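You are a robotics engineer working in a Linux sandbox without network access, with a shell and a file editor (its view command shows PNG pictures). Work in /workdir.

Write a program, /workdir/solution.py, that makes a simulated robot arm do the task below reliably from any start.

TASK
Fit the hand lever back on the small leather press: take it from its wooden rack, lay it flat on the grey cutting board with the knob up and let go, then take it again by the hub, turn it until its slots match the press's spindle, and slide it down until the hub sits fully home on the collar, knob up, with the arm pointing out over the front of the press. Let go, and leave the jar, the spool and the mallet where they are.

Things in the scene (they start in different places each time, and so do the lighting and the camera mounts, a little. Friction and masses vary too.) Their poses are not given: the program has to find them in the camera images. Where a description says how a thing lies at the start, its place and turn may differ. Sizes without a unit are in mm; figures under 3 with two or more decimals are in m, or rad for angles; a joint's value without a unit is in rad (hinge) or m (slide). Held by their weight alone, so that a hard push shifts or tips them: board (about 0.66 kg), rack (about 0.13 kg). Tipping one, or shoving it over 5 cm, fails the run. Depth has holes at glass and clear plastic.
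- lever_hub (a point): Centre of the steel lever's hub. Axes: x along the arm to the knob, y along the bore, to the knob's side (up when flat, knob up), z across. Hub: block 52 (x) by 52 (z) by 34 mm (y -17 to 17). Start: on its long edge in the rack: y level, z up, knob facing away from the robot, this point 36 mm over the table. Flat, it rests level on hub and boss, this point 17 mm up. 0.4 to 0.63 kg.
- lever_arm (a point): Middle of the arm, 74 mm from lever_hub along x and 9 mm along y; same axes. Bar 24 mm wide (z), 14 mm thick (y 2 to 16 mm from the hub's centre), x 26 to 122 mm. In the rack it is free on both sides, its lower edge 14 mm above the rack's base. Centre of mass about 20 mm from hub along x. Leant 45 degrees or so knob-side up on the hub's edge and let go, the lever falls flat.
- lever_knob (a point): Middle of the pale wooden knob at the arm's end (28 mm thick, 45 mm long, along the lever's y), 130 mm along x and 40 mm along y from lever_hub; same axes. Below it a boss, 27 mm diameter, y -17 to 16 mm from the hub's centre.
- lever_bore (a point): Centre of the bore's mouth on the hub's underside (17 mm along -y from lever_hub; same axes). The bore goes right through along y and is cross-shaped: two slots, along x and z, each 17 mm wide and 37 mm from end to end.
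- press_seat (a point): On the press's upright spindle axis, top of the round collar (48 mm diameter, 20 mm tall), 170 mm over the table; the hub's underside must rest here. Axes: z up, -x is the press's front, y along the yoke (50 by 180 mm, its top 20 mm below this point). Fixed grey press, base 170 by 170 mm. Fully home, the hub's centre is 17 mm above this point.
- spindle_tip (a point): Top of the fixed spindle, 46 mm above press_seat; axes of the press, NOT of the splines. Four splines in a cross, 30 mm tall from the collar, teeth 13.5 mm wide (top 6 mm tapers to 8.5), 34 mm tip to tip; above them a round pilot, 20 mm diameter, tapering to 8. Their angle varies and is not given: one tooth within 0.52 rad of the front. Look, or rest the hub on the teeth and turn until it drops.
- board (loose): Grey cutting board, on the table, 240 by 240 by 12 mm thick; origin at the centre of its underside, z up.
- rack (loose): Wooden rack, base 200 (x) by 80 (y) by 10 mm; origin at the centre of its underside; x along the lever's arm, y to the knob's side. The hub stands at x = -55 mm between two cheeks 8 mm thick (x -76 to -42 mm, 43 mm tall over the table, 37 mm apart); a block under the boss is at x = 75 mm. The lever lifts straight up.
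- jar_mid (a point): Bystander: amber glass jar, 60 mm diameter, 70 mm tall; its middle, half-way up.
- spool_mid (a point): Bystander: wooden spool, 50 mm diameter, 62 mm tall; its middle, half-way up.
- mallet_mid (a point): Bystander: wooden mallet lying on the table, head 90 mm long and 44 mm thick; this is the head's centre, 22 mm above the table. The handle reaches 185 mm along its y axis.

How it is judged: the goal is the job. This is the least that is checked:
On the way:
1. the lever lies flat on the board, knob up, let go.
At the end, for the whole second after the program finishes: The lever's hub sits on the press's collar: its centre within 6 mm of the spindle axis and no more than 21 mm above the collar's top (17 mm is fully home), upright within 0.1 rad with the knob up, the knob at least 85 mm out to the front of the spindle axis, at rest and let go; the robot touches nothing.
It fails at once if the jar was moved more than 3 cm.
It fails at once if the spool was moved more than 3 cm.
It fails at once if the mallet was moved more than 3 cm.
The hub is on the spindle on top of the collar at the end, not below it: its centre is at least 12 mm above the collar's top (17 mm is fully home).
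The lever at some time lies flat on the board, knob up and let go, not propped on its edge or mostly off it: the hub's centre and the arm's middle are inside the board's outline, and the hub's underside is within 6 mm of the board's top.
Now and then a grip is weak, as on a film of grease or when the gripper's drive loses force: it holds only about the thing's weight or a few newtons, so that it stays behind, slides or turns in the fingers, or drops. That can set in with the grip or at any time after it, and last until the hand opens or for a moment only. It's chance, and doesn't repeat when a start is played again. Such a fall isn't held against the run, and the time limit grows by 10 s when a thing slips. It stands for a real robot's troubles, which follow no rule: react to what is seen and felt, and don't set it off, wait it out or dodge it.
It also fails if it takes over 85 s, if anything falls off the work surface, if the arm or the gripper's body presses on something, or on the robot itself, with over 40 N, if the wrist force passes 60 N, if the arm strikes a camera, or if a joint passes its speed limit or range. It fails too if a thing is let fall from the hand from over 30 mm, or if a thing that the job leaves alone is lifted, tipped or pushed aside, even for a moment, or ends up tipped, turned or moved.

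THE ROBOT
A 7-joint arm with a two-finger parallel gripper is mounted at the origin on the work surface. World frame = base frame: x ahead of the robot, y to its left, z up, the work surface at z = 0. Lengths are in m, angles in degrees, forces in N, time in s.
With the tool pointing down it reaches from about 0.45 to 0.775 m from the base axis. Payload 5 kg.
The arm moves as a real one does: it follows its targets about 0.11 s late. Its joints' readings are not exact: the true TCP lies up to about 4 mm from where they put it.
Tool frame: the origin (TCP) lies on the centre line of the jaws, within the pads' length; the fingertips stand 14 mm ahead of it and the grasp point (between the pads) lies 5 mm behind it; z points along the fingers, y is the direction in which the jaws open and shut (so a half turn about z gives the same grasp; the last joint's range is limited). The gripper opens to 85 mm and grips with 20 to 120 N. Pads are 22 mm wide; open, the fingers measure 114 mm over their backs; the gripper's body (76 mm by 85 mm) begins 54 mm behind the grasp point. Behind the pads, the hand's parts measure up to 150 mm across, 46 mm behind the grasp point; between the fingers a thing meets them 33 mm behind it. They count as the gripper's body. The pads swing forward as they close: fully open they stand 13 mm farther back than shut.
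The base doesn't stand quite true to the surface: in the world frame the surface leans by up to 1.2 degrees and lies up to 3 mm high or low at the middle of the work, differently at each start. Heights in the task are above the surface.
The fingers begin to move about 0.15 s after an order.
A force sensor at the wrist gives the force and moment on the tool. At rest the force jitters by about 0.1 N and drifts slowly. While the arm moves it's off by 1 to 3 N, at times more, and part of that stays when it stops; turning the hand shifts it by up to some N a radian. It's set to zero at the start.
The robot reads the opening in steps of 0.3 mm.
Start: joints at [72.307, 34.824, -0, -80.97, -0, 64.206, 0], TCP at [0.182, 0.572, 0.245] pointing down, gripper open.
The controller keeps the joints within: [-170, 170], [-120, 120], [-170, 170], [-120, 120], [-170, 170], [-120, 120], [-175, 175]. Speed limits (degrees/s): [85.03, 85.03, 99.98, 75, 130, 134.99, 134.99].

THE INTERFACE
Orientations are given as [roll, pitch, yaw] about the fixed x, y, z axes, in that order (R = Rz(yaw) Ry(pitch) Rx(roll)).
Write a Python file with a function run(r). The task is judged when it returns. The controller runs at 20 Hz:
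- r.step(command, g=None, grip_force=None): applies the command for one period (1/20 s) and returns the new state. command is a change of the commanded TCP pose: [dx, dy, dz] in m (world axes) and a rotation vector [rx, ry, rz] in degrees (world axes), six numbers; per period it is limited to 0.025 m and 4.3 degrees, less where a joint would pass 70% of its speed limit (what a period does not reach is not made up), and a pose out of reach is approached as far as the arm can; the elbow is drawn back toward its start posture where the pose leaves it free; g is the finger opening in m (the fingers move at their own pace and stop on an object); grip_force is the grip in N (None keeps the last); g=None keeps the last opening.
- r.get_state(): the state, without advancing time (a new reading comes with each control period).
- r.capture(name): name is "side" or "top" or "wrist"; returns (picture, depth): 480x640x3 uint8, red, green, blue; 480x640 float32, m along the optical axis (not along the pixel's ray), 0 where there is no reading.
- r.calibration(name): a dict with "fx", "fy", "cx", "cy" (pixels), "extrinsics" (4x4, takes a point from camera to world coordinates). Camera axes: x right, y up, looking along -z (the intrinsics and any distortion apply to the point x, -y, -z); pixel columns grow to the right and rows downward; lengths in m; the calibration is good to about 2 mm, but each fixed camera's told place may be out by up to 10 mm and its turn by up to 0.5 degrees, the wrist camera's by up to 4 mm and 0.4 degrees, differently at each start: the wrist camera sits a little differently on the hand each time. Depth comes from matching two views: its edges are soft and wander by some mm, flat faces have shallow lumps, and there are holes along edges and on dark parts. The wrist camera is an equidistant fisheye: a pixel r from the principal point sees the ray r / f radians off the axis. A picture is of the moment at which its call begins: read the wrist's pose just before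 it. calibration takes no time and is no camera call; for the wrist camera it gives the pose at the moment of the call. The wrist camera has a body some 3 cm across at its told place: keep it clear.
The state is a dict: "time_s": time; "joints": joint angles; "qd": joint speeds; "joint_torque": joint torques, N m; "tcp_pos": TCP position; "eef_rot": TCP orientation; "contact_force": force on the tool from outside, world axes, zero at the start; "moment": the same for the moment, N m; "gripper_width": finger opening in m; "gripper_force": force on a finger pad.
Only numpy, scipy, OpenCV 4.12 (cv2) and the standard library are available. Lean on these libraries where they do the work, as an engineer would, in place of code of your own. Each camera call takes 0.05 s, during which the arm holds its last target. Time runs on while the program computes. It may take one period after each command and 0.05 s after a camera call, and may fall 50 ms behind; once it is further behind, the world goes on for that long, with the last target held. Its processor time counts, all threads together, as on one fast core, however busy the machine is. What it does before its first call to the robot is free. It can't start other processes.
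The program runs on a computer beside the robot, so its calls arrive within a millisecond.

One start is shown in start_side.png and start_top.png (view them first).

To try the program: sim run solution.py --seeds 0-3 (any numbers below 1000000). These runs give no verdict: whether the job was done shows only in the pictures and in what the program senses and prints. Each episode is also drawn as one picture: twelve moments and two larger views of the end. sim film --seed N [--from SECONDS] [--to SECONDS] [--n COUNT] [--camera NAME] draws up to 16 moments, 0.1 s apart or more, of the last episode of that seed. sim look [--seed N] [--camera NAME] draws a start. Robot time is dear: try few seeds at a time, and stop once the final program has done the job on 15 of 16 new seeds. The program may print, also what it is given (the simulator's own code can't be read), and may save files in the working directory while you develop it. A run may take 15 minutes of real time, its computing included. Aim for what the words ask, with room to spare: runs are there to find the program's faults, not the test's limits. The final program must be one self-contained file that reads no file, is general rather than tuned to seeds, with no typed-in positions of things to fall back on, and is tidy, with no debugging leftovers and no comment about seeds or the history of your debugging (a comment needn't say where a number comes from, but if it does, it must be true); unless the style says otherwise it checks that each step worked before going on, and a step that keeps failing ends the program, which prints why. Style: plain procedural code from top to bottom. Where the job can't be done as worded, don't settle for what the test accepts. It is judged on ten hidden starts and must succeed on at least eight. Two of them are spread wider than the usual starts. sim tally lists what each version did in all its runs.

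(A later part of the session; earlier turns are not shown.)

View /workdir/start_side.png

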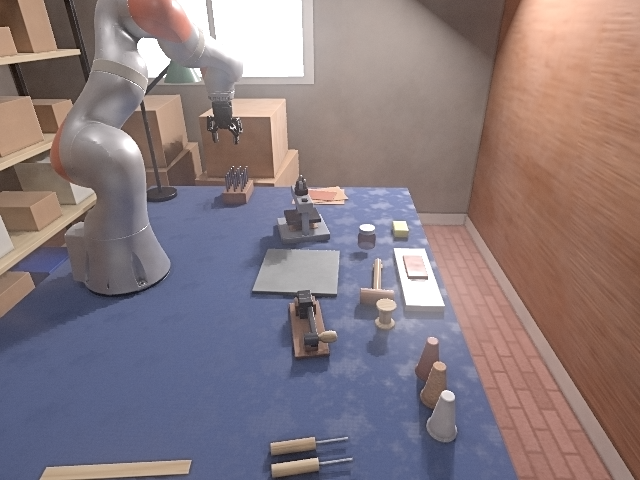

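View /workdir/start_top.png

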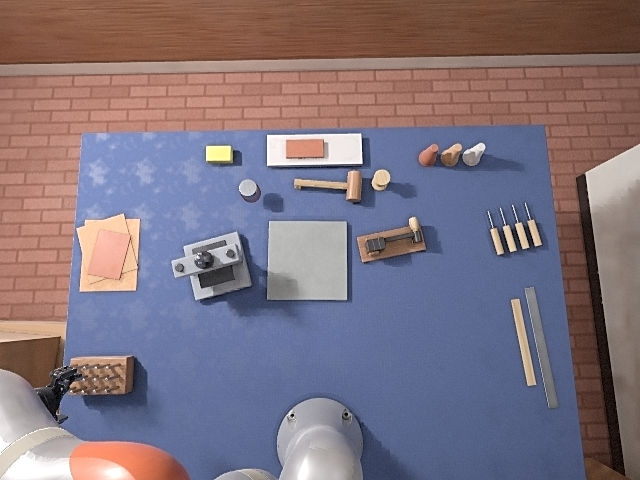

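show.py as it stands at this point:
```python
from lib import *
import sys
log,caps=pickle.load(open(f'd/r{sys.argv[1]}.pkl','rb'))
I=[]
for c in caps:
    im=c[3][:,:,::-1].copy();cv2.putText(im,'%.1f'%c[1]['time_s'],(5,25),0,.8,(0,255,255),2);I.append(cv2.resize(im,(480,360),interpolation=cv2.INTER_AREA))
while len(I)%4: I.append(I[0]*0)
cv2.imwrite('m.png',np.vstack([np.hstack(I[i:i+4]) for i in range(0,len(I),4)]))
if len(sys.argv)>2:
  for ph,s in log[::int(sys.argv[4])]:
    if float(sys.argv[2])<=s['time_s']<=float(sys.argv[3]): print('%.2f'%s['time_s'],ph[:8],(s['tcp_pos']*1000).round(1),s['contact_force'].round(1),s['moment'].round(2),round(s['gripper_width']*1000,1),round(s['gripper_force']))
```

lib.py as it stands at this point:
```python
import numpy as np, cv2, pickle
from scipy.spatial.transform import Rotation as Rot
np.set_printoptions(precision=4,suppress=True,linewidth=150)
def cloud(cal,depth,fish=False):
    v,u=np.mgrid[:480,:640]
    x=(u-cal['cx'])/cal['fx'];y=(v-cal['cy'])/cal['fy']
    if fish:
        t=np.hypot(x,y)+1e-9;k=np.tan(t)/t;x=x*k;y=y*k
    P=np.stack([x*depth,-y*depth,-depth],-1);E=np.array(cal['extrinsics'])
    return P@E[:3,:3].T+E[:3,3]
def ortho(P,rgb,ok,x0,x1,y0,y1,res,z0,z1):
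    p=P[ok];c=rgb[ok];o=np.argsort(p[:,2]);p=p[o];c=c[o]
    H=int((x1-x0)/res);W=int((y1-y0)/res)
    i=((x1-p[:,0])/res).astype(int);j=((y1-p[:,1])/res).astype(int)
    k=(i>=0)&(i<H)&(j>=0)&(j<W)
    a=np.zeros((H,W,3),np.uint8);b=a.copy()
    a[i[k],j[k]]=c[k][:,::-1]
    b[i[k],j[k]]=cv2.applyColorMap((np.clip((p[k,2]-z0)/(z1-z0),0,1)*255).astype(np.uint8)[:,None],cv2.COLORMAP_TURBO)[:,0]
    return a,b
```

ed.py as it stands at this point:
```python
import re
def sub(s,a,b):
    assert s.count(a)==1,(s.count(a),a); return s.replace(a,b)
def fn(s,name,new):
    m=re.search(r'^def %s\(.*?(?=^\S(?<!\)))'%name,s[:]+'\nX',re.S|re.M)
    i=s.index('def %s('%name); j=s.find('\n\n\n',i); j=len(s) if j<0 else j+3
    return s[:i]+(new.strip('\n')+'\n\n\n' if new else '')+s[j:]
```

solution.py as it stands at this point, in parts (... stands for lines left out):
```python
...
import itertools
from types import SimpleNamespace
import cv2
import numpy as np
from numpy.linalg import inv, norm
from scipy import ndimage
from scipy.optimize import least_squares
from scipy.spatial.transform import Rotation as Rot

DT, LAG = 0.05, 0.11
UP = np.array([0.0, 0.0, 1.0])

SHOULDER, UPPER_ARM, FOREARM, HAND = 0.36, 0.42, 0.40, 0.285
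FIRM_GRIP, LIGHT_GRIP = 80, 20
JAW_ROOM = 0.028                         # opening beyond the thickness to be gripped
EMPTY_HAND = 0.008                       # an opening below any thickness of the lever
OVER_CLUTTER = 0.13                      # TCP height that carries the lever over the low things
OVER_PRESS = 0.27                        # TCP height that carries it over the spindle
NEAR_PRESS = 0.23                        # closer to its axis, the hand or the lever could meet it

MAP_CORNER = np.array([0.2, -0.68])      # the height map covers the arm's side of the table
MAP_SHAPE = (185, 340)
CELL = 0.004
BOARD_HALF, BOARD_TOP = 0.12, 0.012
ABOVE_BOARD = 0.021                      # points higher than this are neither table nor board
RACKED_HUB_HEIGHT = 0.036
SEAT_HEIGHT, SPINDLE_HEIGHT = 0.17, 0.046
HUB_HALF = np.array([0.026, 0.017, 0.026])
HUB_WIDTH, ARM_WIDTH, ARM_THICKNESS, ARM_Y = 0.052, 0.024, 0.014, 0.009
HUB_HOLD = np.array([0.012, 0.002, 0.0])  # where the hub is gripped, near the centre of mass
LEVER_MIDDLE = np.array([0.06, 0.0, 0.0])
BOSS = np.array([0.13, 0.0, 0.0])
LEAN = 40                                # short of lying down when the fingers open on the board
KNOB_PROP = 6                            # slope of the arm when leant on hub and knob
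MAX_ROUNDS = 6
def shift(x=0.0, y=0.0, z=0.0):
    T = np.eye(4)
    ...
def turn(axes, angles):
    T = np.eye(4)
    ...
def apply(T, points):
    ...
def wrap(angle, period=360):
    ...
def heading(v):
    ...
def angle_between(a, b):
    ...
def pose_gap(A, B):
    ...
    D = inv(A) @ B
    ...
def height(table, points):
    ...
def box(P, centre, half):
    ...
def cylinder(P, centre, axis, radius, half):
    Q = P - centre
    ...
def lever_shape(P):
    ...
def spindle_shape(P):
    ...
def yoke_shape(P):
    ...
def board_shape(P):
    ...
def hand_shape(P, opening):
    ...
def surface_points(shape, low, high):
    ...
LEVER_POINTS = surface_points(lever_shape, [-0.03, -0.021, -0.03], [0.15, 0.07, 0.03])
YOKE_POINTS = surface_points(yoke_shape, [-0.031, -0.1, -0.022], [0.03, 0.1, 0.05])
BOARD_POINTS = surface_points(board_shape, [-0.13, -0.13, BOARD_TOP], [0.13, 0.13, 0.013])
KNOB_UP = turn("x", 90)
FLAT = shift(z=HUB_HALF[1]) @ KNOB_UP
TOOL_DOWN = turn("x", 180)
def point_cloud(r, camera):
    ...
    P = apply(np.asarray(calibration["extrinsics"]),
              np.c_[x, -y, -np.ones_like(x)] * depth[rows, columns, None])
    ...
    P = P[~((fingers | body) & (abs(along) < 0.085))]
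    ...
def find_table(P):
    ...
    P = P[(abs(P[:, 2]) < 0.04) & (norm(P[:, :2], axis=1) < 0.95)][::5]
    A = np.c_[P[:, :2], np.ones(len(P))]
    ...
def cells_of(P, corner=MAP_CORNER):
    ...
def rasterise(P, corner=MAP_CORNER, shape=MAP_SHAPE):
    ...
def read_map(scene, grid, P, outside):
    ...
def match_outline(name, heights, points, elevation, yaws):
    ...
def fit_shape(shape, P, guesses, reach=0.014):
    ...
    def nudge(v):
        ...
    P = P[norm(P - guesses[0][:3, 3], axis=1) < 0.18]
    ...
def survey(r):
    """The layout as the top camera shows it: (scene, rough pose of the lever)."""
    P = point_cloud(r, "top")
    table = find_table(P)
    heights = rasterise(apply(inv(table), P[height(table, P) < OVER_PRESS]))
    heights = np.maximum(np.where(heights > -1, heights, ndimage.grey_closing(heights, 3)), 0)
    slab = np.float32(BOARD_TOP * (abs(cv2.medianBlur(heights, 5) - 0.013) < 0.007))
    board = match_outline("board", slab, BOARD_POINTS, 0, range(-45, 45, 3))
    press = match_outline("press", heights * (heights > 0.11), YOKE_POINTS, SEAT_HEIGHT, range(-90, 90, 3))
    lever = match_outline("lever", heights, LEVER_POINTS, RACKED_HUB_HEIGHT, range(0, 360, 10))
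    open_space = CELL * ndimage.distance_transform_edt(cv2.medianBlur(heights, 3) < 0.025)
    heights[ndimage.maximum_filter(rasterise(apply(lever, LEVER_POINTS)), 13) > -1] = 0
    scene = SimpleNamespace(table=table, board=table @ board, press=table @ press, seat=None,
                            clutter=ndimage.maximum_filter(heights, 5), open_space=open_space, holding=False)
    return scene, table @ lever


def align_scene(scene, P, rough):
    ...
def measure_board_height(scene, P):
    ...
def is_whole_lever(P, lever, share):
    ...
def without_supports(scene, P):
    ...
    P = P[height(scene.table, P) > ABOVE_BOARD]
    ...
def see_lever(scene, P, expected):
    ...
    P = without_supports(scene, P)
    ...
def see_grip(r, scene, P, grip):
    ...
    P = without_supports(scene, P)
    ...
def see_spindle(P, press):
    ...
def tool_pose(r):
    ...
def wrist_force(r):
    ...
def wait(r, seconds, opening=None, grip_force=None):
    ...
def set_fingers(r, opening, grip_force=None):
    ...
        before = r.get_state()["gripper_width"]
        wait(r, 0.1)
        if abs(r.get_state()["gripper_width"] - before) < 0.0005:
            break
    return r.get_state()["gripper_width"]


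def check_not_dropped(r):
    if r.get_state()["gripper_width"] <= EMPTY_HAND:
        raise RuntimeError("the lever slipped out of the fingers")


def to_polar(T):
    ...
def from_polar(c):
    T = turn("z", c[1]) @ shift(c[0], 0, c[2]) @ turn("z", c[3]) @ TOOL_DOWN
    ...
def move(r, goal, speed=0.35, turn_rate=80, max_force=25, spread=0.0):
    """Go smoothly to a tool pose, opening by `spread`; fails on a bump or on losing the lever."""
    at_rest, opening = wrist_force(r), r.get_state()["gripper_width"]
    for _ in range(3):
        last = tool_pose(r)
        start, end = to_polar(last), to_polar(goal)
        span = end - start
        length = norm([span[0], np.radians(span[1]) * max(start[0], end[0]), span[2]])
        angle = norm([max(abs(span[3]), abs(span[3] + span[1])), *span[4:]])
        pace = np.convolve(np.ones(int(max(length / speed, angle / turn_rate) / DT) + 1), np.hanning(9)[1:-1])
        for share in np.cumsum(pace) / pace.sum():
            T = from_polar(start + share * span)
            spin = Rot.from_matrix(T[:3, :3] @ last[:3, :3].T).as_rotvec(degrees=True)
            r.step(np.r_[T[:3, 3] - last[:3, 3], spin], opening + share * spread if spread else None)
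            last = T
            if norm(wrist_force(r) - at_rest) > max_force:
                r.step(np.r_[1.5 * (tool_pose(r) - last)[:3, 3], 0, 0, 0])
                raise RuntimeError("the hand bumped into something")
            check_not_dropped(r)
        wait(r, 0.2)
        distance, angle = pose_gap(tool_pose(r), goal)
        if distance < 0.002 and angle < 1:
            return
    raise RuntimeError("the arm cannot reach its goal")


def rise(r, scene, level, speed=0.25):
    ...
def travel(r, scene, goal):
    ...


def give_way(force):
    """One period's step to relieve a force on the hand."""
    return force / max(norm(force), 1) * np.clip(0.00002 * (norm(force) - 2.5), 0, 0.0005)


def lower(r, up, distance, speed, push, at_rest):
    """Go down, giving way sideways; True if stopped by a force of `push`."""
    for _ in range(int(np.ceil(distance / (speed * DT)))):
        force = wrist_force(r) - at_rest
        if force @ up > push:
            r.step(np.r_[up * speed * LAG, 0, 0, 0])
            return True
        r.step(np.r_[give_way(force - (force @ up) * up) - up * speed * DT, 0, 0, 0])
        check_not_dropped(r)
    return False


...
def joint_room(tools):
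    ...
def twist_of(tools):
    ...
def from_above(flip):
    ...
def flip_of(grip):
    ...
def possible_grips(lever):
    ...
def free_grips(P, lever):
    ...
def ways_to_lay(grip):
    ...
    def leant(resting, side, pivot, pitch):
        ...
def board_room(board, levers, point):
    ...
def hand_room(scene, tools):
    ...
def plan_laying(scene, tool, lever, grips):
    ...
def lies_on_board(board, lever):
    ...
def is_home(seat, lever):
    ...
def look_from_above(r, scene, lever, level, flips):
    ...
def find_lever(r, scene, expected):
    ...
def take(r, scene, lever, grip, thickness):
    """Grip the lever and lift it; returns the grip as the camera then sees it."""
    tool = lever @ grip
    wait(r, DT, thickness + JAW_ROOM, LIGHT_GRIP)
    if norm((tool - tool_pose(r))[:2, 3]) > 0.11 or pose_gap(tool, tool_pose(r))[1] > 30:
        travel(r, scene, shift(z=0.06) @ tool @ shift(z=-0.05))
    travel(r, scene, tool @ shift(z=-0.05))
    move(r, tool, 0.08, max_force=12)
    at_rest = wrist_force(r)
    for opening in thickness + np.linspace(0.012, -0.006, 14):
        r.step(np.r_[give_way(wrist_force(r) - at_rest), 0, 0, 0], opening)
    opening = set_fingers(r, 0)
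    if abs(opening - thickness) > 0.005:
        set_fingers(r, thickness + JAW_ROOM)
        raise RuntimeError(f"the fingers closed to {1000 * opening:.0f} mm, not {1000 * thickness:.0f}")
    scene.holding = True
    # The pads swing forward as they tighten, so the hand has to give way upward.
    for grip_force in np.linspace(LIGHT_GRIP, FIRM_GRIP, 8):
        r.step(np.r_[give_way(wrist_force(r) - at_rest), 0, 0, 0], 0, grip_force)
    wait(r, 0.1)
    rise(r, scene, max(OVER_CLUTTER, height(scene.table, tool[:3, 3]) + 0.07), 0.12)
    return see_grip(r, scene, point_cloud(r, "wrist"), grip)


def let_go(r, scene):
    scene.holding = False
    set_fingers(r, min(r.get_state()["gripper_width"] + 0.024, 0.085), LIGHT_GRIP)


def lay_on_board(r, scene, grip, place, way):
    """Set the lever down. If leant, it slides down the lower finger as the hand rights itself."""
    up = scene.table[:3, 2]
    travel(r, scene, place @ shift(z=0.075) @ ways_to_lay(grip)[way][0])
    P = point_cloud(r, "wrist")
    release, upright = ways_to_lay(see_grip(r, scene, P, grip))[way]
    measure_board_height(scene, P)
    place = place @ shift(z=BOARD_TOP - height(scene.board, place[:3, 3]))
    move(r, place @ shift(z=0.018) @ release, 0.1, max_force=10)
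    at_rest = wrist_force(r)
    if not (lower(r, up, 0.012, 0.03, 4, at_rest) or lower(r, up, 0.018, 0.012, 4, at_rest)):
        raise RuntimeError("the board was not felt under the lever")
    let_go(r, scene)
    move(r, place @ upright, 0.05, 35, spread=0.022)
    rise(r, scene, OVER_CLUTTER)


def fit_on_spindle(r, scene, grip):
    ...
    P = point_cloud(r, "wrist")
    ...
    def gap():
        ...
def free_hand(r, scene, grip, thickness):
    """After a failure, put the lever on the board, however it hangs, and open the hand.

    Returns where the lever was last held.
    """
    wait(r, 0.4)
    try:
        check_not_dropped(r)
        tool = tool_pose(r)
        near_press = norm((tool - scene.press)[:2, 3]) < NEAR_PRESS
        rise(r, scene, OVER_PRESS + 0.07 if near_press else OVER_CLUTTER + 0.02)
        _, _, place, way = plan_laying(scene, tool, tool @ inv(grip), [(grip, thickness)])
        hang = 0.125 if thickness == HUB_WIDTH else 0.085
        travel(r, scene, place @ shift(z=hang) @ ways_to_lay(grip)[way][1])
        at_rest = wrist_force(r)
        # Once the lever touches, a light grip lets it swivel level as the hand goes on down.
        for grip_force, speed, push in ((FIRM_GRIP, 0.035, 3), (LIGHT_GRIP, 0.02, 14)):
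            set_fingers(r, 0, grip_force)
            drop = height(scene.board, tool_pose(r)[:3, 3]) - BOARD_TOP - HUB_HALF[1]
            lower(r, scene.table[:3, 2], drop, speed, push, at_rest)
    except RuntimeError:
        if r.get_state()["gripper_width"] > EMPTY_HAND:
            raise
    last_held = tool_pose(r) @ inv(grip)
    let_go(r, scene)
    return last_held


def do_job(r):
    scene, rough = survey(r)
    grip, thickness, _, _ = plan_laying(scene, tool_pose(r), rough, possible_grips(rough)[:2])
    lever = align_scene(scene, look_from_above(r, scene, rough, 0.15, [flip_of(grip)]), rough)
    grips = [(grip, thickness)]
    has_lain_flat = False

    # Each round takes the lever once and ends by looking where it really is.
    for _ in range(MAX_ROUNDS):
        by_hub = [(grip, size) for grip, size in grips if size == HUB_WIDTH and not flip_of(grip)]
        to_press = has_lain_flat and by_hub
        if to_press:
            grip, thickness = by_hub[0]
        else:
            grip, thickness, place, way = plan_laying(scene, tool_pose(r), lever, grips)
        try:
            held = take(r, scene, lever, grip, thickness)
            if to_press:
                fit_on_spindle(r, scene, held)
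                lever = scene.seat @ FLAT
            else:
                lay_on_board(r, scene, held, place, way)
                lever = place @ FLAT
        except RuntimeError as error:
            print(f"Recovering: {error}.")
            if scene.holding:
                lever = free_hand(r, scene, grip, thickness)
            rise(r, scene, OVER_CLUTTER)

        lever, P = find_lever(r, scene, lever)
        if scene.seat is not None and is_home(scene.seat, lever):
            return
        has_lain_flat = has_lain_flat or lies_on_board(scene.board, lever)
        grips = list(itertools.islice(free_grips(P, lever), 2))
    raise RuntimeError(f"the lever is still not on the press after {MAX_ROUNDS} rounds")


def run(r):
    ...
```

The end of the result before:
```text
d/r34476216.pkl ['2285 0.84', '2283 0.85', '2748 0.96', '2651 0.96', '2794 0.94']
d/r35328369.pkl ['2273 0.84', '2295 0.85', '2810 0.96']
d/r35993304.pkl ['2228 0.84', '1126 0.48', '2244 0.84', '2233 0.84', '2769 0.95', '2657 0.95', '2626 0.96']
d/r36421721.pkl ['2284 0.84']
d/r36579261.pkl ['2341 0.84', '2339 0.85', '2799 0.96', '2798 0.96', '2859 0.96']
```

```bash
cd /workdir; cat > inj.sh <<'E'
# seed phase delay steps extra
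cat solution.py wrap.py > devf$1.py; cat >> devf$1.py <<X
def _FAULT(s,c,g,f):
    st=s.r.get_state()
    if s.ph=='$2' and not hasattr(s,'t0'): s.t0=st['time_s']
    if st['time_s']>getattr(s,'t0',999)+$3:
        s.k=getattr(s,'k',0)+1
        if s.k==1: s.w=st['gripper_width']; print('inject',st['time_s'])
        if s.k<=$4: g=s.w+$5
        elif s.k==$4+1: g=0
    return c,g,f
X
sim run devf$1.py --seeds $1
E
bash inj.sh 1 lay_on_board 1.2 4 0.02; bash inj.sh 2 fit_on_spindle 1.6 4 0.02; bash inj.sh 5 fit_on_spindle 4.6 3 0.01
```

```text
seed 1: ran (58.99 s, 4.19 s of it while the program computed)
  peaks (forces smoothed over 0.04 s; joint_speed as a share of its limit): {'wrist_N': 15.52, 'joint_speed': 0.7}
  printed:
    1.5 plan_laying [45.0, 9.0, 3.0, 180.0, 0.0, 180.0] 0.014 [559.1, -110.3, 2.5, 0.3, -1.1, 144.0] 0
    3.8 align_scene [459.0, 280.3, 40.2, -1.9, -0.2, -101.3]
    3.8 plan_laying [45.0, 9.0, 3.0, 180.0, 0.0, 180.0] 0.014 [559.3, -124.5, 12.2, 0.5, -1.0, 134.0] 0
    8.6 see_grip [45.2, 13.1, 3.1, -179.7, -0.1, -178.7]
    inject 9.8917
    Recovering: the lever slipped out of the fingers.
    11.3 free_hand [551.0, -123.1, 117.6, 48.3, -5.2, 137.9]
    13.7 see_lever [546.5, -98.7, 38.6, -89.8, -16.8, -174.4]
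    13.8 plan_laying [55.0, 4.0, 0.0, 90.0, 0.0, 180.0] 0.024 [574.0, -42.0, 15.2, -0.8, -0.8, -156.0] 0
    19.9 see_grip [51.9, 3.3, 3.3, 89.3, 1.2, -179.6]
    21.9 see_grip [52.0, 3.4, 3.6, 89.4, 1.3, -179.8]
    27.5 lay_on_board None
    28.9 see_lever [574.9, -41.3, 40.6, -1.9, -0.8, -150.1]
    29.0 plan_laying [45.0, 9.0, 3.0, 180.0, 0.0, 180.0] 0.014 [559.3, -124.5, 14.6, 0.5, -1.0, 134.0] 0
    33.9 see_grip [44.1, 13.0, 2.6, -179.4, -0.3, -179.0]
    35.7 see_grip [44.3, 13.1, 2.9, -179.9, -0.0, -179.4]
    41.2 lay_on_board None
    42.0 see_lever [553.9, -129.1, 32.5, 90.6, -0.1, 140.3]
    47.1 see_grip [11.9, 2.5, -3.5, -90.5, 0.4, 179.7]
    49.9 see_grip [11.9, 2.4, -3.5, -89.7, 0.2, 179.7]
    50.0 see_spindle [550.9, -389.4, 173.6, -0.5, -1.0, -173.8]
    51.1 see_grip [11.9, 2.4, -3.5, -90.0, 0.5, 179.6]
    56.7 fit_on_spindle None
    57.6 see_lever [549.4, -388.9, 190.8, 90.4, -0.7, -173.6]
    Done: the lever is home on the press.
    log 36421721
seed 1 drawn, picture: /workdir/pics/film_23_1.png
1 run
seed 2: ran (61.37 s, 3.82 s of it while the program computed)
  peaks (forces smoothed over 0.04 s; joint_speed as a share of its limit): {'wrist_N': 12.95, 'joint_speed': 0.59}
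  printed:
    1.6 plan_laying [45.0, 9.0, 3.0, 180.0, 0.0, 180.0] 0.014 [486.3, -12.3, 20.8, -0.6, -0.8, 103.0] 0
    6.4 align_scene [596.7, -159.1, 35.3, -1.0, 0.8, -98.5]
    6.4 plan_laying [45.0, 9.0, 3.0, 180.0, 0.0, 180.0] 0.014 [481.9, -21.9, 13.1, -0.4, -0.9, 93.0] 0
    Recovering: the lever slipped out of the fingers.
    11.3 free_hand [596.5, -159.8, 75.3, -1.0, 0.8, -98.5]
    13.4 see_lever [596.2, -159.1, 35.2, -0.9, 0.8, -103.1]
    13.5 plan_laying [45.0, 9.0, 3.0, 180.0, 0.0, 180.0] 0.014 [481.9, -21.9, 11.9, -0.4, -0.9, 93.0] 0
    18.4 see_grip [45.7, 10.3, 4.8, -179.8, -0.3, -179.0]
    21.5 see_grip [45.5, 9.8, 4.8, -179.9, -0.1, -179.6]
    27.0 lay_on_board None
    27.8 see_lever [472.9, -22.9, 29.8, 89.6, -0.1, 101.0]
    32.9 see_grip [12.6, 2.4, -0.3, -90.1, 0.3, 179.6]
    inject 34.5583
    Recovering: the lever slipped out of the fingers.
    36.2 free_hand [402.1, 327.0, 266.7, 89.1, 0.5, 164.6]
    37.7 see_lever None
    38.3 see_lever None
    40.6 see_lever [602.5, -4.5, 20.3, 89.2, -2.9, -87.1]
    43.3 see_lever [600.1, -5.5, 19.9, 91.3, -3.0, -86.7]
    48.6 see_grip [13.0, 2.0, -0.5, -90.9, -0.0, 179.8]
    52.2 see_grip [12.9, 2.0, -0.5, -91.0, 0.3, 180.0]
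    52.3 see_spindle [462.2, 316.0, 175.3, -1.0, 0.1, 161.8]
    53.4 see_grip [13.0, 1.9, -0.3, -90.8, 0.2, 179.9]
    59.1 fit_on_spindle None
    60.0 see_lever [461.4, 315.1, 192.2, 89.6, 0.5, 161.4]
    Done: the lever is home on the press.
    log 35328369
seed 2 drawn, picture: /workdir/pics/film_24_2.png
1 run
seed 5: stopped at 29.12 s: the force at the wrist passed 60 N (29.12 s, 2.53 s of it while the program computed)
  peaks (forces smoothed over 0.04 s; joint_speed as a share of its limit): {'wrist_N': 63.44, 'joint_speed': 0.52}
  printed:
    1.7 plan_laying [45.0, 9.0, 3.0, 180.0, 0.0, 180.0] 0.014 [567.0, -134.4, 3.3, -0.8, -0.6, 144.0] 0
    4.0 align_scene [557.6, 274.2, 40.1, -1.2, 1.2, -104.7]
    4.0 plan_laying [45.0, 9.0, 3.0, 180.0, 0.0, 180.0] 0.014 [562.0, -129.4, 8.8, -0.6, -0.8, 134.0] 0
    9.0 see_grip [45.6, 9.9, 2.6, -179.8, -0.2, -178.6]
    11.3 see_grip [45.5, 9.4, 2.5, -179.7, -0.2, -179.5]
    16.8 lay_on_board None
    17.6 see_lever [555.1, -136.5, 26.3, 89.5, 0.1, 142.5]
    22.7 see_grip [12.4, 2.1, 0.1, -90.1, -0.0, 180.0]
    25.3 see_grip [12.4, 2.2, 0.1, -89.8, 0.0, 179.8]
    25.4 see_spindle [492.5, -393.7, 162.6, -1.0, -0.3, 169.1]
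    26.6 see_grip [12.4, 2.2, 0.2, -90.3, -0.0, 179.8]
    inject 27.3667
    Recovering: the lever is not where it should be in the hand.
    log 35540103
seed 5 drawn, picture: /workdir/pics/film_25_5.png
1 run
```

```bash
cd /workdir; python3 show.py 35540103 27.2 30 1; sim film --seed 5 --from 27.3 --to 29.1 --n 8 --camera side;  python3 -c "
from lib import *
log,caps=pickle.load(open('d/r36421721.pkl','rb'))
lim=np.array([85,85,100,75,130,135,135])
for ph,s in log:
    if (abs(s['qd'])/lim).max()>.62: print(s['time_s'],ph,s['joints'].round(),s['qd'].round())
"
```

View /workdir/m.png

```text
27.22 see_grip [ 480.4 -392.4  230. ] [ 1.4 -0.5 -4.8] [-0.07 -0.12 -0.04] 50.8 84
27.27 see_grip [ 480.3 -392.5  229.9] [ 1.3 -0.5 -4.9] [-0.07 -0.12 -0.04] 50.8 84
27.32 see_grip [ 480.4 -392.5  229.9] [ 1.3 -0.4 -4.4] [-0.07 -0.12 -0.04] 50.8 84
27.37 see_grip [ 480.4 -392.4  229.6] [ 1.3 -0.5 -4.6] [-0.07 -0.12 -0.04] 50.8 84
27.42 see_grip [ 480.4 -392.4  228.8] [ 1.5 -0.8 -4.8] [-0.06 -0.12 -0.05] 50.8 84
27.47 see_grip [ 480.4 -392.4  227.8] [ 1.6 -0.4 -4.9] [-0.06 -0.11 -0.05] 50.8 84
27.52 see_grip [ 480.4 -392.4  226.9] [ 1.3 -0.5 -4.6] [-0.07 -0.11 -0.04] 50.8 84
27.57 see_grip [ 480.4 -392.4  225.9] [ 1.5 -0.6  0.5] [-0.06 -0.07 -0.04] 56.5 0
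27.62 see_grip [ 480.5 -392.4  225.1] [ 1.3 -1.   0.3] [-0.06 -0.08 -0.03] 60.6 0
27.67 see_grip [ 480.5 -392.4  224.1] [ 1.2 -0.8  0.4] [-0.06 -0.07 -0.03] 60.8 0
27.72 see_grip [ 480.4 -392.4  223.1] [ 1.1 -0.8 -0. ] [-0.06 -0.07 -0.04] 54.8 0
27.77 see_grip [ 480.5 -392.4  222.1] [ 1.2 -0.7  0.1] [-0.05 -0.07 -0.04] 47.6 0
27.82 see_grip [ 480.5 -392.3  221.1] [ 1.2 -0.6 -0.3] [-0.05 -0.07 -0.04] 40.2 0
27.87 see_grip [ 480.5 -392.3  220.1] [ 1.2 -0.5 -0.3] [-0.06 -0.08 -0.03] 32.4 0
27.92 see_grip [ 480.5 -392.3  219.1] [ 1.4 -0.4 -0.3] [-0.06 -0.08 -0.04] 25.0 0
27.97 see_grip [ 480.5 -392.3  218.3] [ 1.5 -0.4  0.1] [-0.06 -0.07 -0.04] 17.5 0
28.02 see_grip [ 480.6 -392.3  217.7] [-0.1  1.2 17.6] [ 0.37  0.11 -0.02] 10.6 44
28.07 see_grip [ 480.6 -392.4  217.7] [-4.2  3.8 26.6] [0.99 0.88 0.01] 8.6 76
28.12 see_grip [ 480.6 -392.3  217.8] [-2.3  2.7 13.9] [ 0.69  0.57 -0.  ] 8.6 71
28.17 see_grip [ 480.5 -392.3  217.9] [-0.6  1.4  8.1] [ 0.42  0.26 -0.02] 8.6 69
28.22 see_grip [ 480.6 -392.3  217.9] [-0.2  1.2  7.2] [ 0.35  0.18 -0.02] 8.6 68
28.27 see_grip [ 480.6 -392.3  218. ] [0.  1.1 6.9] [ 0.32  0.16 -0.02] 8.6 68
28.48 free_han [ 480.5 -392.3  217.9] [-0.2  0.7  6.8] [ 0.27  0.18 -0.02] 8.6 68
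28.53 free_han [ 480.5 -392.3  217.9] [-0.2  0.7  6.8] [ 0.27  0.18 -0.02] 8.6 68
28.58 free_han [ 480.5 -392.3  217.9] [-0.1  0.8  6.8] [ 0.27  0.18 -0.02] 8.6 68
28.63 free_han [ 480.5 -392.3  217.9] [-0.1  0.9  6.9] [ 0.27  0.18 -0.02] 8.6 68
28.68 free_han [ 480.5 -392.3  217.9] [-0.2  0.8  6.9] [ 0.27  0.18 -0.02] 8.6 68
28.73 free_han [ 480.5 -392.3  217.9] [-0.2  0.7  6.9] [ 0.27  0.19 -0.02] 8.6 68
28.78 free_han [ 480.5 -392.3  217.9] [-0.1  0.8  6.8] [ 0.26  0.19 -0.02] 8.6 68
28.83 free_han [ 480.5 -392.3  218. ] [-0.2  0.8  6.7] [ 0.27  0.18 -0.03] 8.6 68
28.88 free_han [ 480.5 -392.3  217.9] [0.  0.7 6.2] [ 0.24  0.16 -0.02] 8.6 68
28.93 free_han [ 480.5 -392.3  218.1] [ 1.5 -0.5 -1. ] [-0.01 -0.13 -0.03] 8.6 65
28.98 free_han [ 480.4 -392.3  218.6] [  6.8  -4.6 -25.5] [-0.93 -1.02 -0.08] 8.3 58
29.03 free_han [ 480.  -392.2  220. ] [-14.1  -0.3  -7.2] [ 0.1   3.23 -0.  ] 5.7 58
29.08 free_han [ 479.7 -392.2  219.4] [-17.3   8.1  50.9] [1.97 3.5  0.07] 5.7 71
picture: /workdir/pics/part_2_5.png
11.6917 free_hand [ 18.  57. -25. -76.  -7.  80.  41.] [ -6. -45.   9. -49.  17. -55.  -3.]
11.7417 free_hand [ 18.  54. -24. -79.  -6.  77.  41.] [ -7. -47.   9. -51.  19. -58.  -6.]
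11.7917 free_hand [ 17.  52. -24. -81.  -5.  75.  41.] [ -9. -47.   9. -52.  21. -59.  -9.]
11.8417 free_hand [ 17.  50. -23. -84.  -4.  72.  40.] [-11. -47.  10. -52.  22. -60. -12.]
11.8917 free_hand [ 16.  47. -23. -86.  -3.  69.  39.] [-13. -47.  11. -52.  24. -61. -15.]
11.9417 free_hand [ 15.  45. -22. -89.  -2.  65.  39.] [-16. -46.  12. -52.  26. -62. -19.]
11.9917 free_hand [ 14.  43. -22. -92.  -0.  62.  38.] [-20. -46.  14. -52.  28. -62. -23.]
12.0417 free_hand [ 13.  40. -21. -94.   1.  59.  36.] [-24. -45.  17. -52.  31. -62. -28.]
12.0917 free_hand [ 12.  38. -20. -97.   3.  56.  35.] [-29. -44.  21. -51.  32. -61. -31.]
20.35 lay_on_board [  3.  39.  -7. -97. -16.  51.  -5.] [ 53.  -7. -29. -29. -56. -47.  46.]
20.4 lay_on_board [  6.  38.  -9. -99. -18.  49.  -2.] [ 56.  -3. -32. -28. -59. -43.  51.]
20.45 lay_on_board [   9.   38.  -11. -100.  -22.   47.    0.] [ 58.   1. -35. -25. -61. -39.  55.]
20.5 lay_on_board [  12.   39.  -12. -101.  -25.   45.    3.] [ 59.   5. -37. -23. -61. -34.  58.]
20.55 lay_on_board [  15.   39.  -14. -102.  -28.   44.    6.] [ 59.   9. -39. -20. -60. -29.  59.]
20.6 lay_on_board [  18.   39.  -16. -103.  -31.   42.    9.] [ 59.  13. -40. -18. -59. -24.  60.]
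20.65 lay_on_board [  21.   40.  -18. -104.  -34.   41.   12.] [ 59.  17. -41. -15. -58. -20.  61.]
20.7 lay_on_board [  24.   41.  -20. -105.  -36.   40.   15.] [ 59.  21. -41. -13. -57. -16.  62.]
20.75 lay_on_board [  27.   42.  -22. -105.  -39.   39.   18.] [ 59.  26. -41. -11. -54. -12.  62.]
20.8 lay_on_board [  30.   44.  -24. -106.  -42.   39.   21.] [ 54.  28. -38.  -8. -49.  -9.  57.]
```

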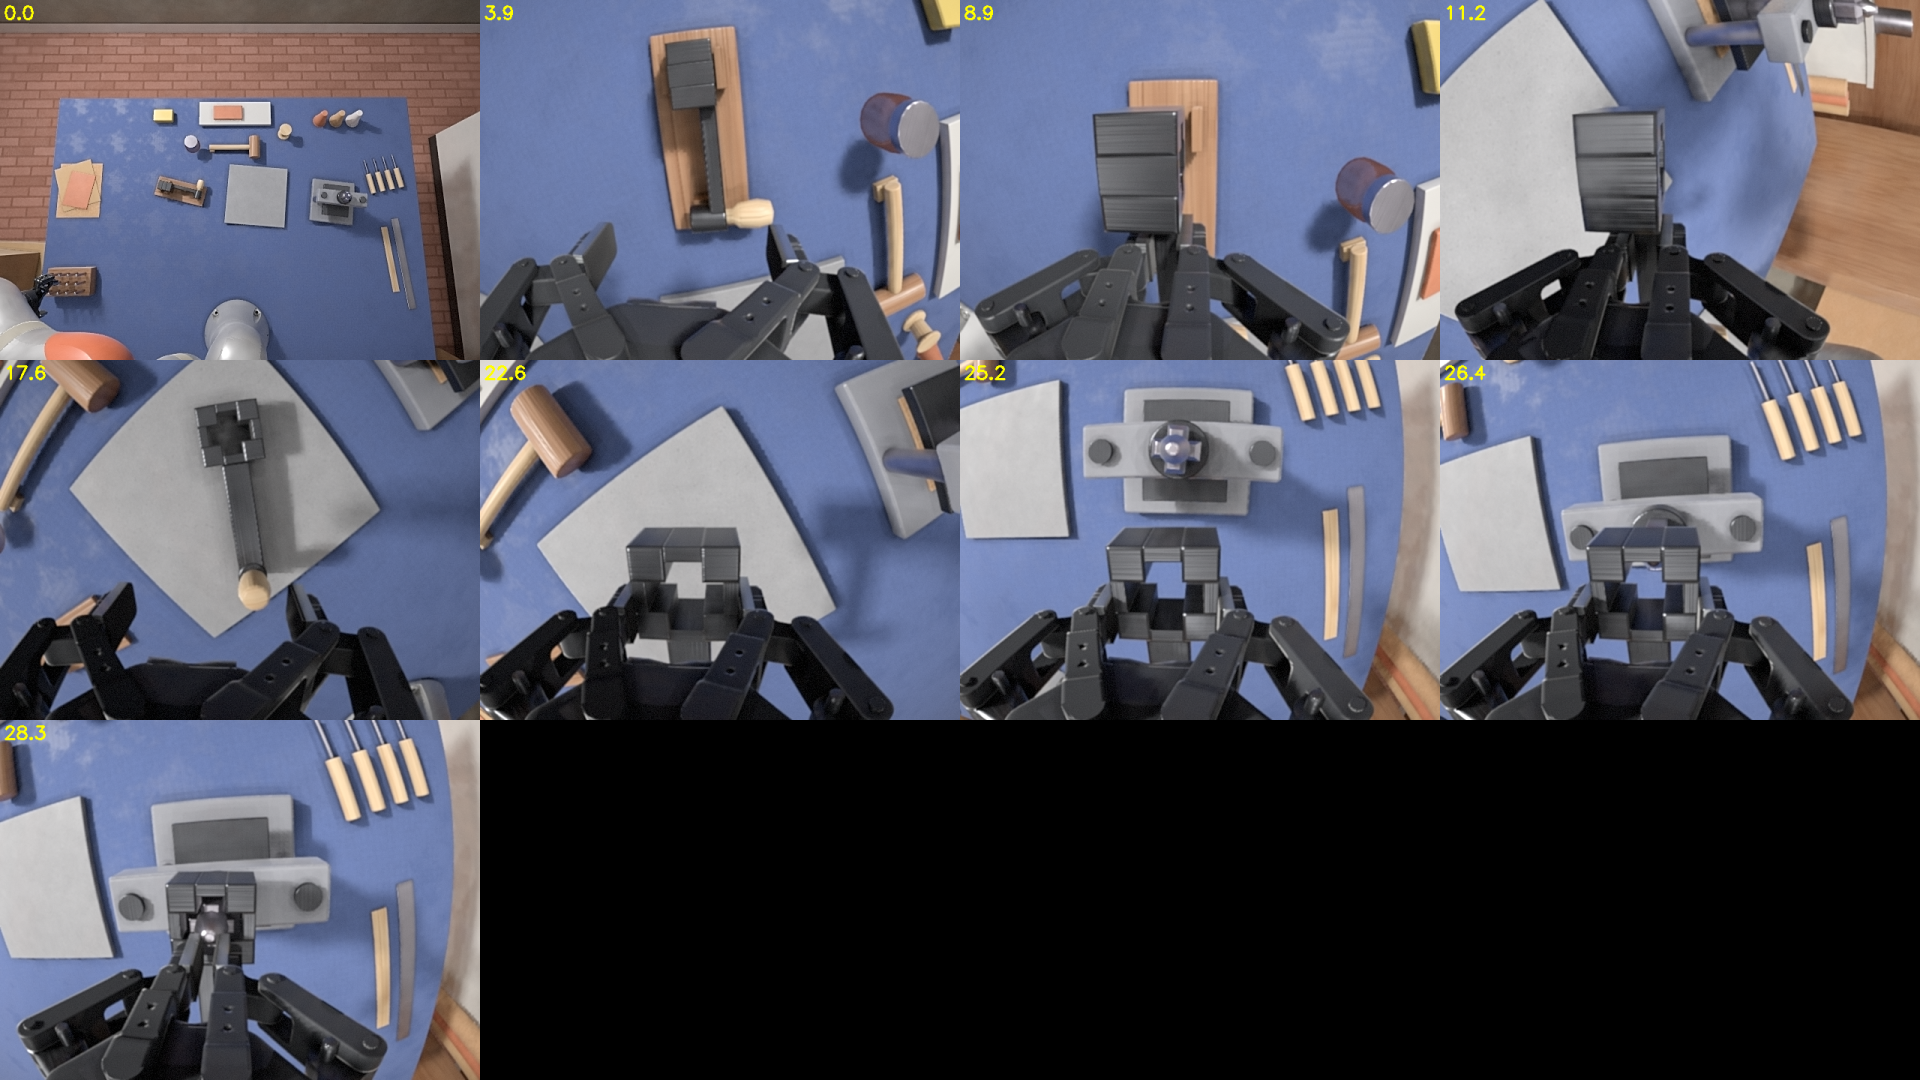

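```bash
cd /workdir; cat > e4.py <<'E'
from ed import *
s=open('solution.py').read()
s=s.replace('move(r, ','move(r, scene, ').replace('lower(r, up, ','lower(r, scene, ').replace('lower(r, scene.table[:3, 2], ','lower(r, scene, ').replace('check_not_dropped(r)','check_not_dropped(r, scene)')
s=sub(s,'''True if stopped by a force of `push`."""
''','''True if stopped by a force of `push`."""
    up = scene.table[:3, 2]
''')
s=fn(s,'check_not_dropped','''
def has_dropped(r, scene):
    return r.get_state()["gripper_width"] < scene.held_thickness - SQUEEZE / 2


def check_not_dropped(r, scene):
    if has_dropped(r, scene):
        raise RuntimeError("the lever slipped out of the fingers")
''')
s=sub(s,'EMPTY_HAND = 0.008                       # an opening below any thickness of the lever','SQUEEZE = 0.014                          # closing beyond it; emptied fingers stop clear of the spindle')
s=sub(s,'holding=False','held_thickness=0')
s=sub(s,'scene.holding = True','scene.held_thickness = thickness')
s=sub(s,'scene.holding = False','scene.held_thickness = 0')
s=sub(s,'if scene.holding:','if scene.held_thickness:')
s=sub(s,'if r.get_state()["gripper_width"] > EMPTY_HAND:','if not has_dropped(r, scene):')
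s=sub(s,'set_fingers(r, 0)','set_fingers(r, thickness - SQUEEZE)')
s=sub(s,'0, 0, 0], 0, grip_force)','0, 0, 0], None, grip_force)')
s=sub(s,'set_fingers(r, 0, grip_force)','wait(r, 0.3, None, grip_force)')
s=sub(s,'''itself."""
    up = scene.table[:3, 2]
''','''itself."""
''')
s=sub(s,'*span[4:]])','*1.5 * span[4:]])')
open('solution.py','w').write(s)
E
python3 e4.py; bash inj.sh 5 fit_on_spindle 4.6 3 0.01;  python3 show.py 35540103 27.2 28.5 3; bash inj.sh 6 fit_on_spindle 1.0 1 0.0032;  bash inj.sh 7 lay_on_board 0.1 4 0.02
```

```text
seed 5: ran (32.85 s, 2.9 s of it while the program computed)
  peaks (forces smoothed over 0.04 s; joint_speed as a share of its limit): {'wrist_N': 7.49, 'joint_speed': 0.52}
  printed:
    1.4 plan_laying [45.0, 9.0, 3.0, 180.0, 0.0, 180.0] 0.014 [567.0, -134.4, 3.3, -0.8, -0.6, 144.0] 0
    3.8 align_scene [558.1, 274.2, 40.0, -1.3, 1.1, -104.9]
    3.8 plan_laying [45.0, 9.0, 3.0, 180.0, 0.0, 180.0] 0.014 [562.2, -129.4, 8.8, -0.6, -0.8, 134.0] 0
    8.8 see_grip [45.5, 10.1, 2.6, -179.6, 0.0, -178.5]
    11.2 see_grip [45.4, 10.1, 2.6, -179.5, 0.2, -178.7]
    17.4 lay_on_board None
    18.2 see_lever [556.0, -135.4, 26.2, 89.2, 0.1, 143.9]
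    23.3 see_grip [12.5, 1.9, 0.2, -89.6, -0.3, 179.7]
    25.9 see_grip [12.5, 2.0, 0.2, -89.8, -0.4, 179.7]
    26.0 see_spindle [492.4, -393.7, 162.7, -1.0, -0.3, 168.8]
    27.2 see_grip [12.5, 2.0, 0.2, -90.2, -0.3, 179.5]
    inject 27.9167
    Recovering: the lever slipped out of the fingers.
    29.2 free_hand [492.2, -394.6, 218.1, 89.2, 0.3, 169.1]
    31.6 see_lever [493.2, -393.9, 179.4, 89.5, 0.2, 169.0]
    Done: the lever is home on the press.
    log 35540103
seed 5 drawn, picture: /workdir/pics/film_26_5.png
1 run
27.22 see_grip [ 480.2 -392.4  241.8] [ 1.2 -0.4 -4.8] [-0.09 -0.1  -0.04] 50.8 84
27.37 see_grip [ 480.3 -392.4  240.8] [ 1.2 -0.5 -4.4] [-0.08 -0.1  -0.04] 50.8 84
27.52 see_grip [ 480.3 -392.3  235.6] [ 1.3 -0.5 -4.7] [-0.07 -0.1  -0.04] 50.8 84
27.67 see_grip [ 480.2 -392.2  230.6] [ 1.1 -0.7 -5.1] [-0.06 -0.1  -0.03] 50.8 84
27.82 see_grip [ 480.2 -392.2  229.8] [ 1.2 -0.6 -5. ] [-0.07 -0.1  -0.04] 50.8 84
27.97 see_grip [ 480.3 -392.2  229.4] [ 1.5 -0.4 -4.2] [-0.07 -0.1  -0.04] 50.8 84
28.12 see_grip [ 480.3 -392.2  226.8] [ 1.2 -0.5  0.3] [-0.06 -0.06 -0.04] 56.5 0
28.27 see_grip [ 480.4 -392.2  223.9] [ 1.3 -0.3 -0.2] [-0.06 -0.07 -0.03] 54.8 0
28.42 free_han [ 480.4 -392.1  221. ] [ 1.6 -0.7 -0.4] [-0.05 -0.06 -0.04] 32.4 0
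seed 6: stopped at 44.03 s: the force at the wrist passed 60 N (44.03 s, 2.9 s of it while the program computed)
  peaks (forces smoothed over 0.04 s; joint_speed as a share of its limit): {'wrist_N': 67.43, 'joint_speed': 0.59}
  printed:
    1.6 plan_laying [45.0, 9.0, 3.0, 180.0, 0.0, 180.0] 0.014 [556.0, -80.9, 15.5, 0.6, -0.4, 137.0] 0
    6.8 align_scene [554.6, -349.1, 42.3, -2.2, -0.3, -111.8]
    6.8 plan_laying [45.0, 9.0, 3.0, 180.0, 0.0, 180.0] 0.014 [553.8, -76.7, 17.3, 0.6, -0.4, 137.0] 0
    Recovering: the lever slipped out of the fingers.
    11.7 free_hand [555.2, -348.9, 82.1, -2.2, -0.3, -111.8]
    13.9 see_lever [553.6, -348.7, 42.1, -2.3, -0.3, -111.6]
    14.0 plan_laying [45.0, 9.0, 3.0, 180.0, 0.0, 180.0] 0.014 [553.8, -76.7, 17.3, 0.6, -0.4, 137.0] 0
    18.9 see_grip [45.8, 9.3, 2.4, -179.5, -0.2, -179.3]
    21.6 see_grip [45.8, 9.4, 2.5, -179.4, -0.0, -179.2]
    27.8 lay_on_board None
    28.6 see_lever [546.7, -83.0, 36.2, 90.5, -0.2, 144.8]
    33.7 see_grip [12.3, 2.0, 0.5, -90.2, -0.1, 179.6]
    inject 34.775
    Recovering: the lever moved in the fingers (13 mm, 2 degrees).
    38.0 plan_laying [12.0, 2.0, 0.0, -90.0, 0.0, -180.0] 0.052 [553.9, -76.7, 19.3, 0.6, -0.4, 137.0] 0
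    log 39862132
seed 6 drawn, picture: /workdir/pics/film_27_6.png
1 run
seed 7: ran (47.12 s, 2.72 s of it while the program computed)
  peaks (forces smoothed over 0.04 s; joint_speed as a share of its limit): {'wrist_N': 21.71, 'joint_speed': 0.64}
  printed:
    1.1 plan_laying [45.0, 9.0, 3.0, 180.0, 0.0, 180.0] 0.014 [539.0, 25.4, 12.5, -0.6, 1.1, -164.0] 0
    3.3 align_scene [467.4, 332.5, 44.4, -0.3, 0.9, -86.1]
    3.3 plan_laying [45.0, 9.0, 3.0, 180.0, 0.0, 180.0] 0.014 [542.1, 19.6, 16.6, -0.6, 1.1, -164.0] 0
    8.2 see_grip [45.6, 12.0, 2.4, -179.7, -0.4, -178.6]
    inject 8.3167
    Recovering: the lever slipped out of the fingers.
    9.7 free_hand [520.0, 215.1, 120.4, 11.9, -13.0, -115.9]
    11.2 see_lever [379.2, 257.9, 31.8, -177.7, 0.6, -67.9]
    12.5 see_lever [380.2, 256.3, 31.7, -177.9, 0.5, -68.0]
    12.6 plan_laying [45.0, 9.0, -3.0, 0.0, 0.0, -180.0] 0.014 [532.9, 54.4, 17.4, 0.2, 1.2, -124.0] 0
    17.6 see_grip [46.5, 6.5, -2.3, -0.2, 0.1, 178.9]
    19.4 see_grip [46.5, 6.9, -2.2, -0.6, 0.1, 179.3]
    25.5 lay_on_board None
    28.2 see_lever [521.9, 58.4, 33.2, 90.3, 1.2, -132.7]
    35.3 see_grip [13.9, 1.6, -2.0, -90.2, 0.5, 179.9]
    38.1 see_grip [13.8, 1.6, -1.9, -90.2, 0.6, 179.6]
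    38.2 see_spindle [451.7, -241.8, 168.8, -1.2, 0.5, 156.8]
    39.3 see_grip [13.8, 1.6, -2.0, -90.1, 0.5, 179.8]
    44.9 fit_on_spindle None
    45.7 see_lever [450.4, -240.9, 185.4, 89.1, 0.4, 157.4]
    Done: the lever is home on the press.
    log 32679546
seed 7 drawn, picture: /workdir/pics/film_28_7.png
1 run
```

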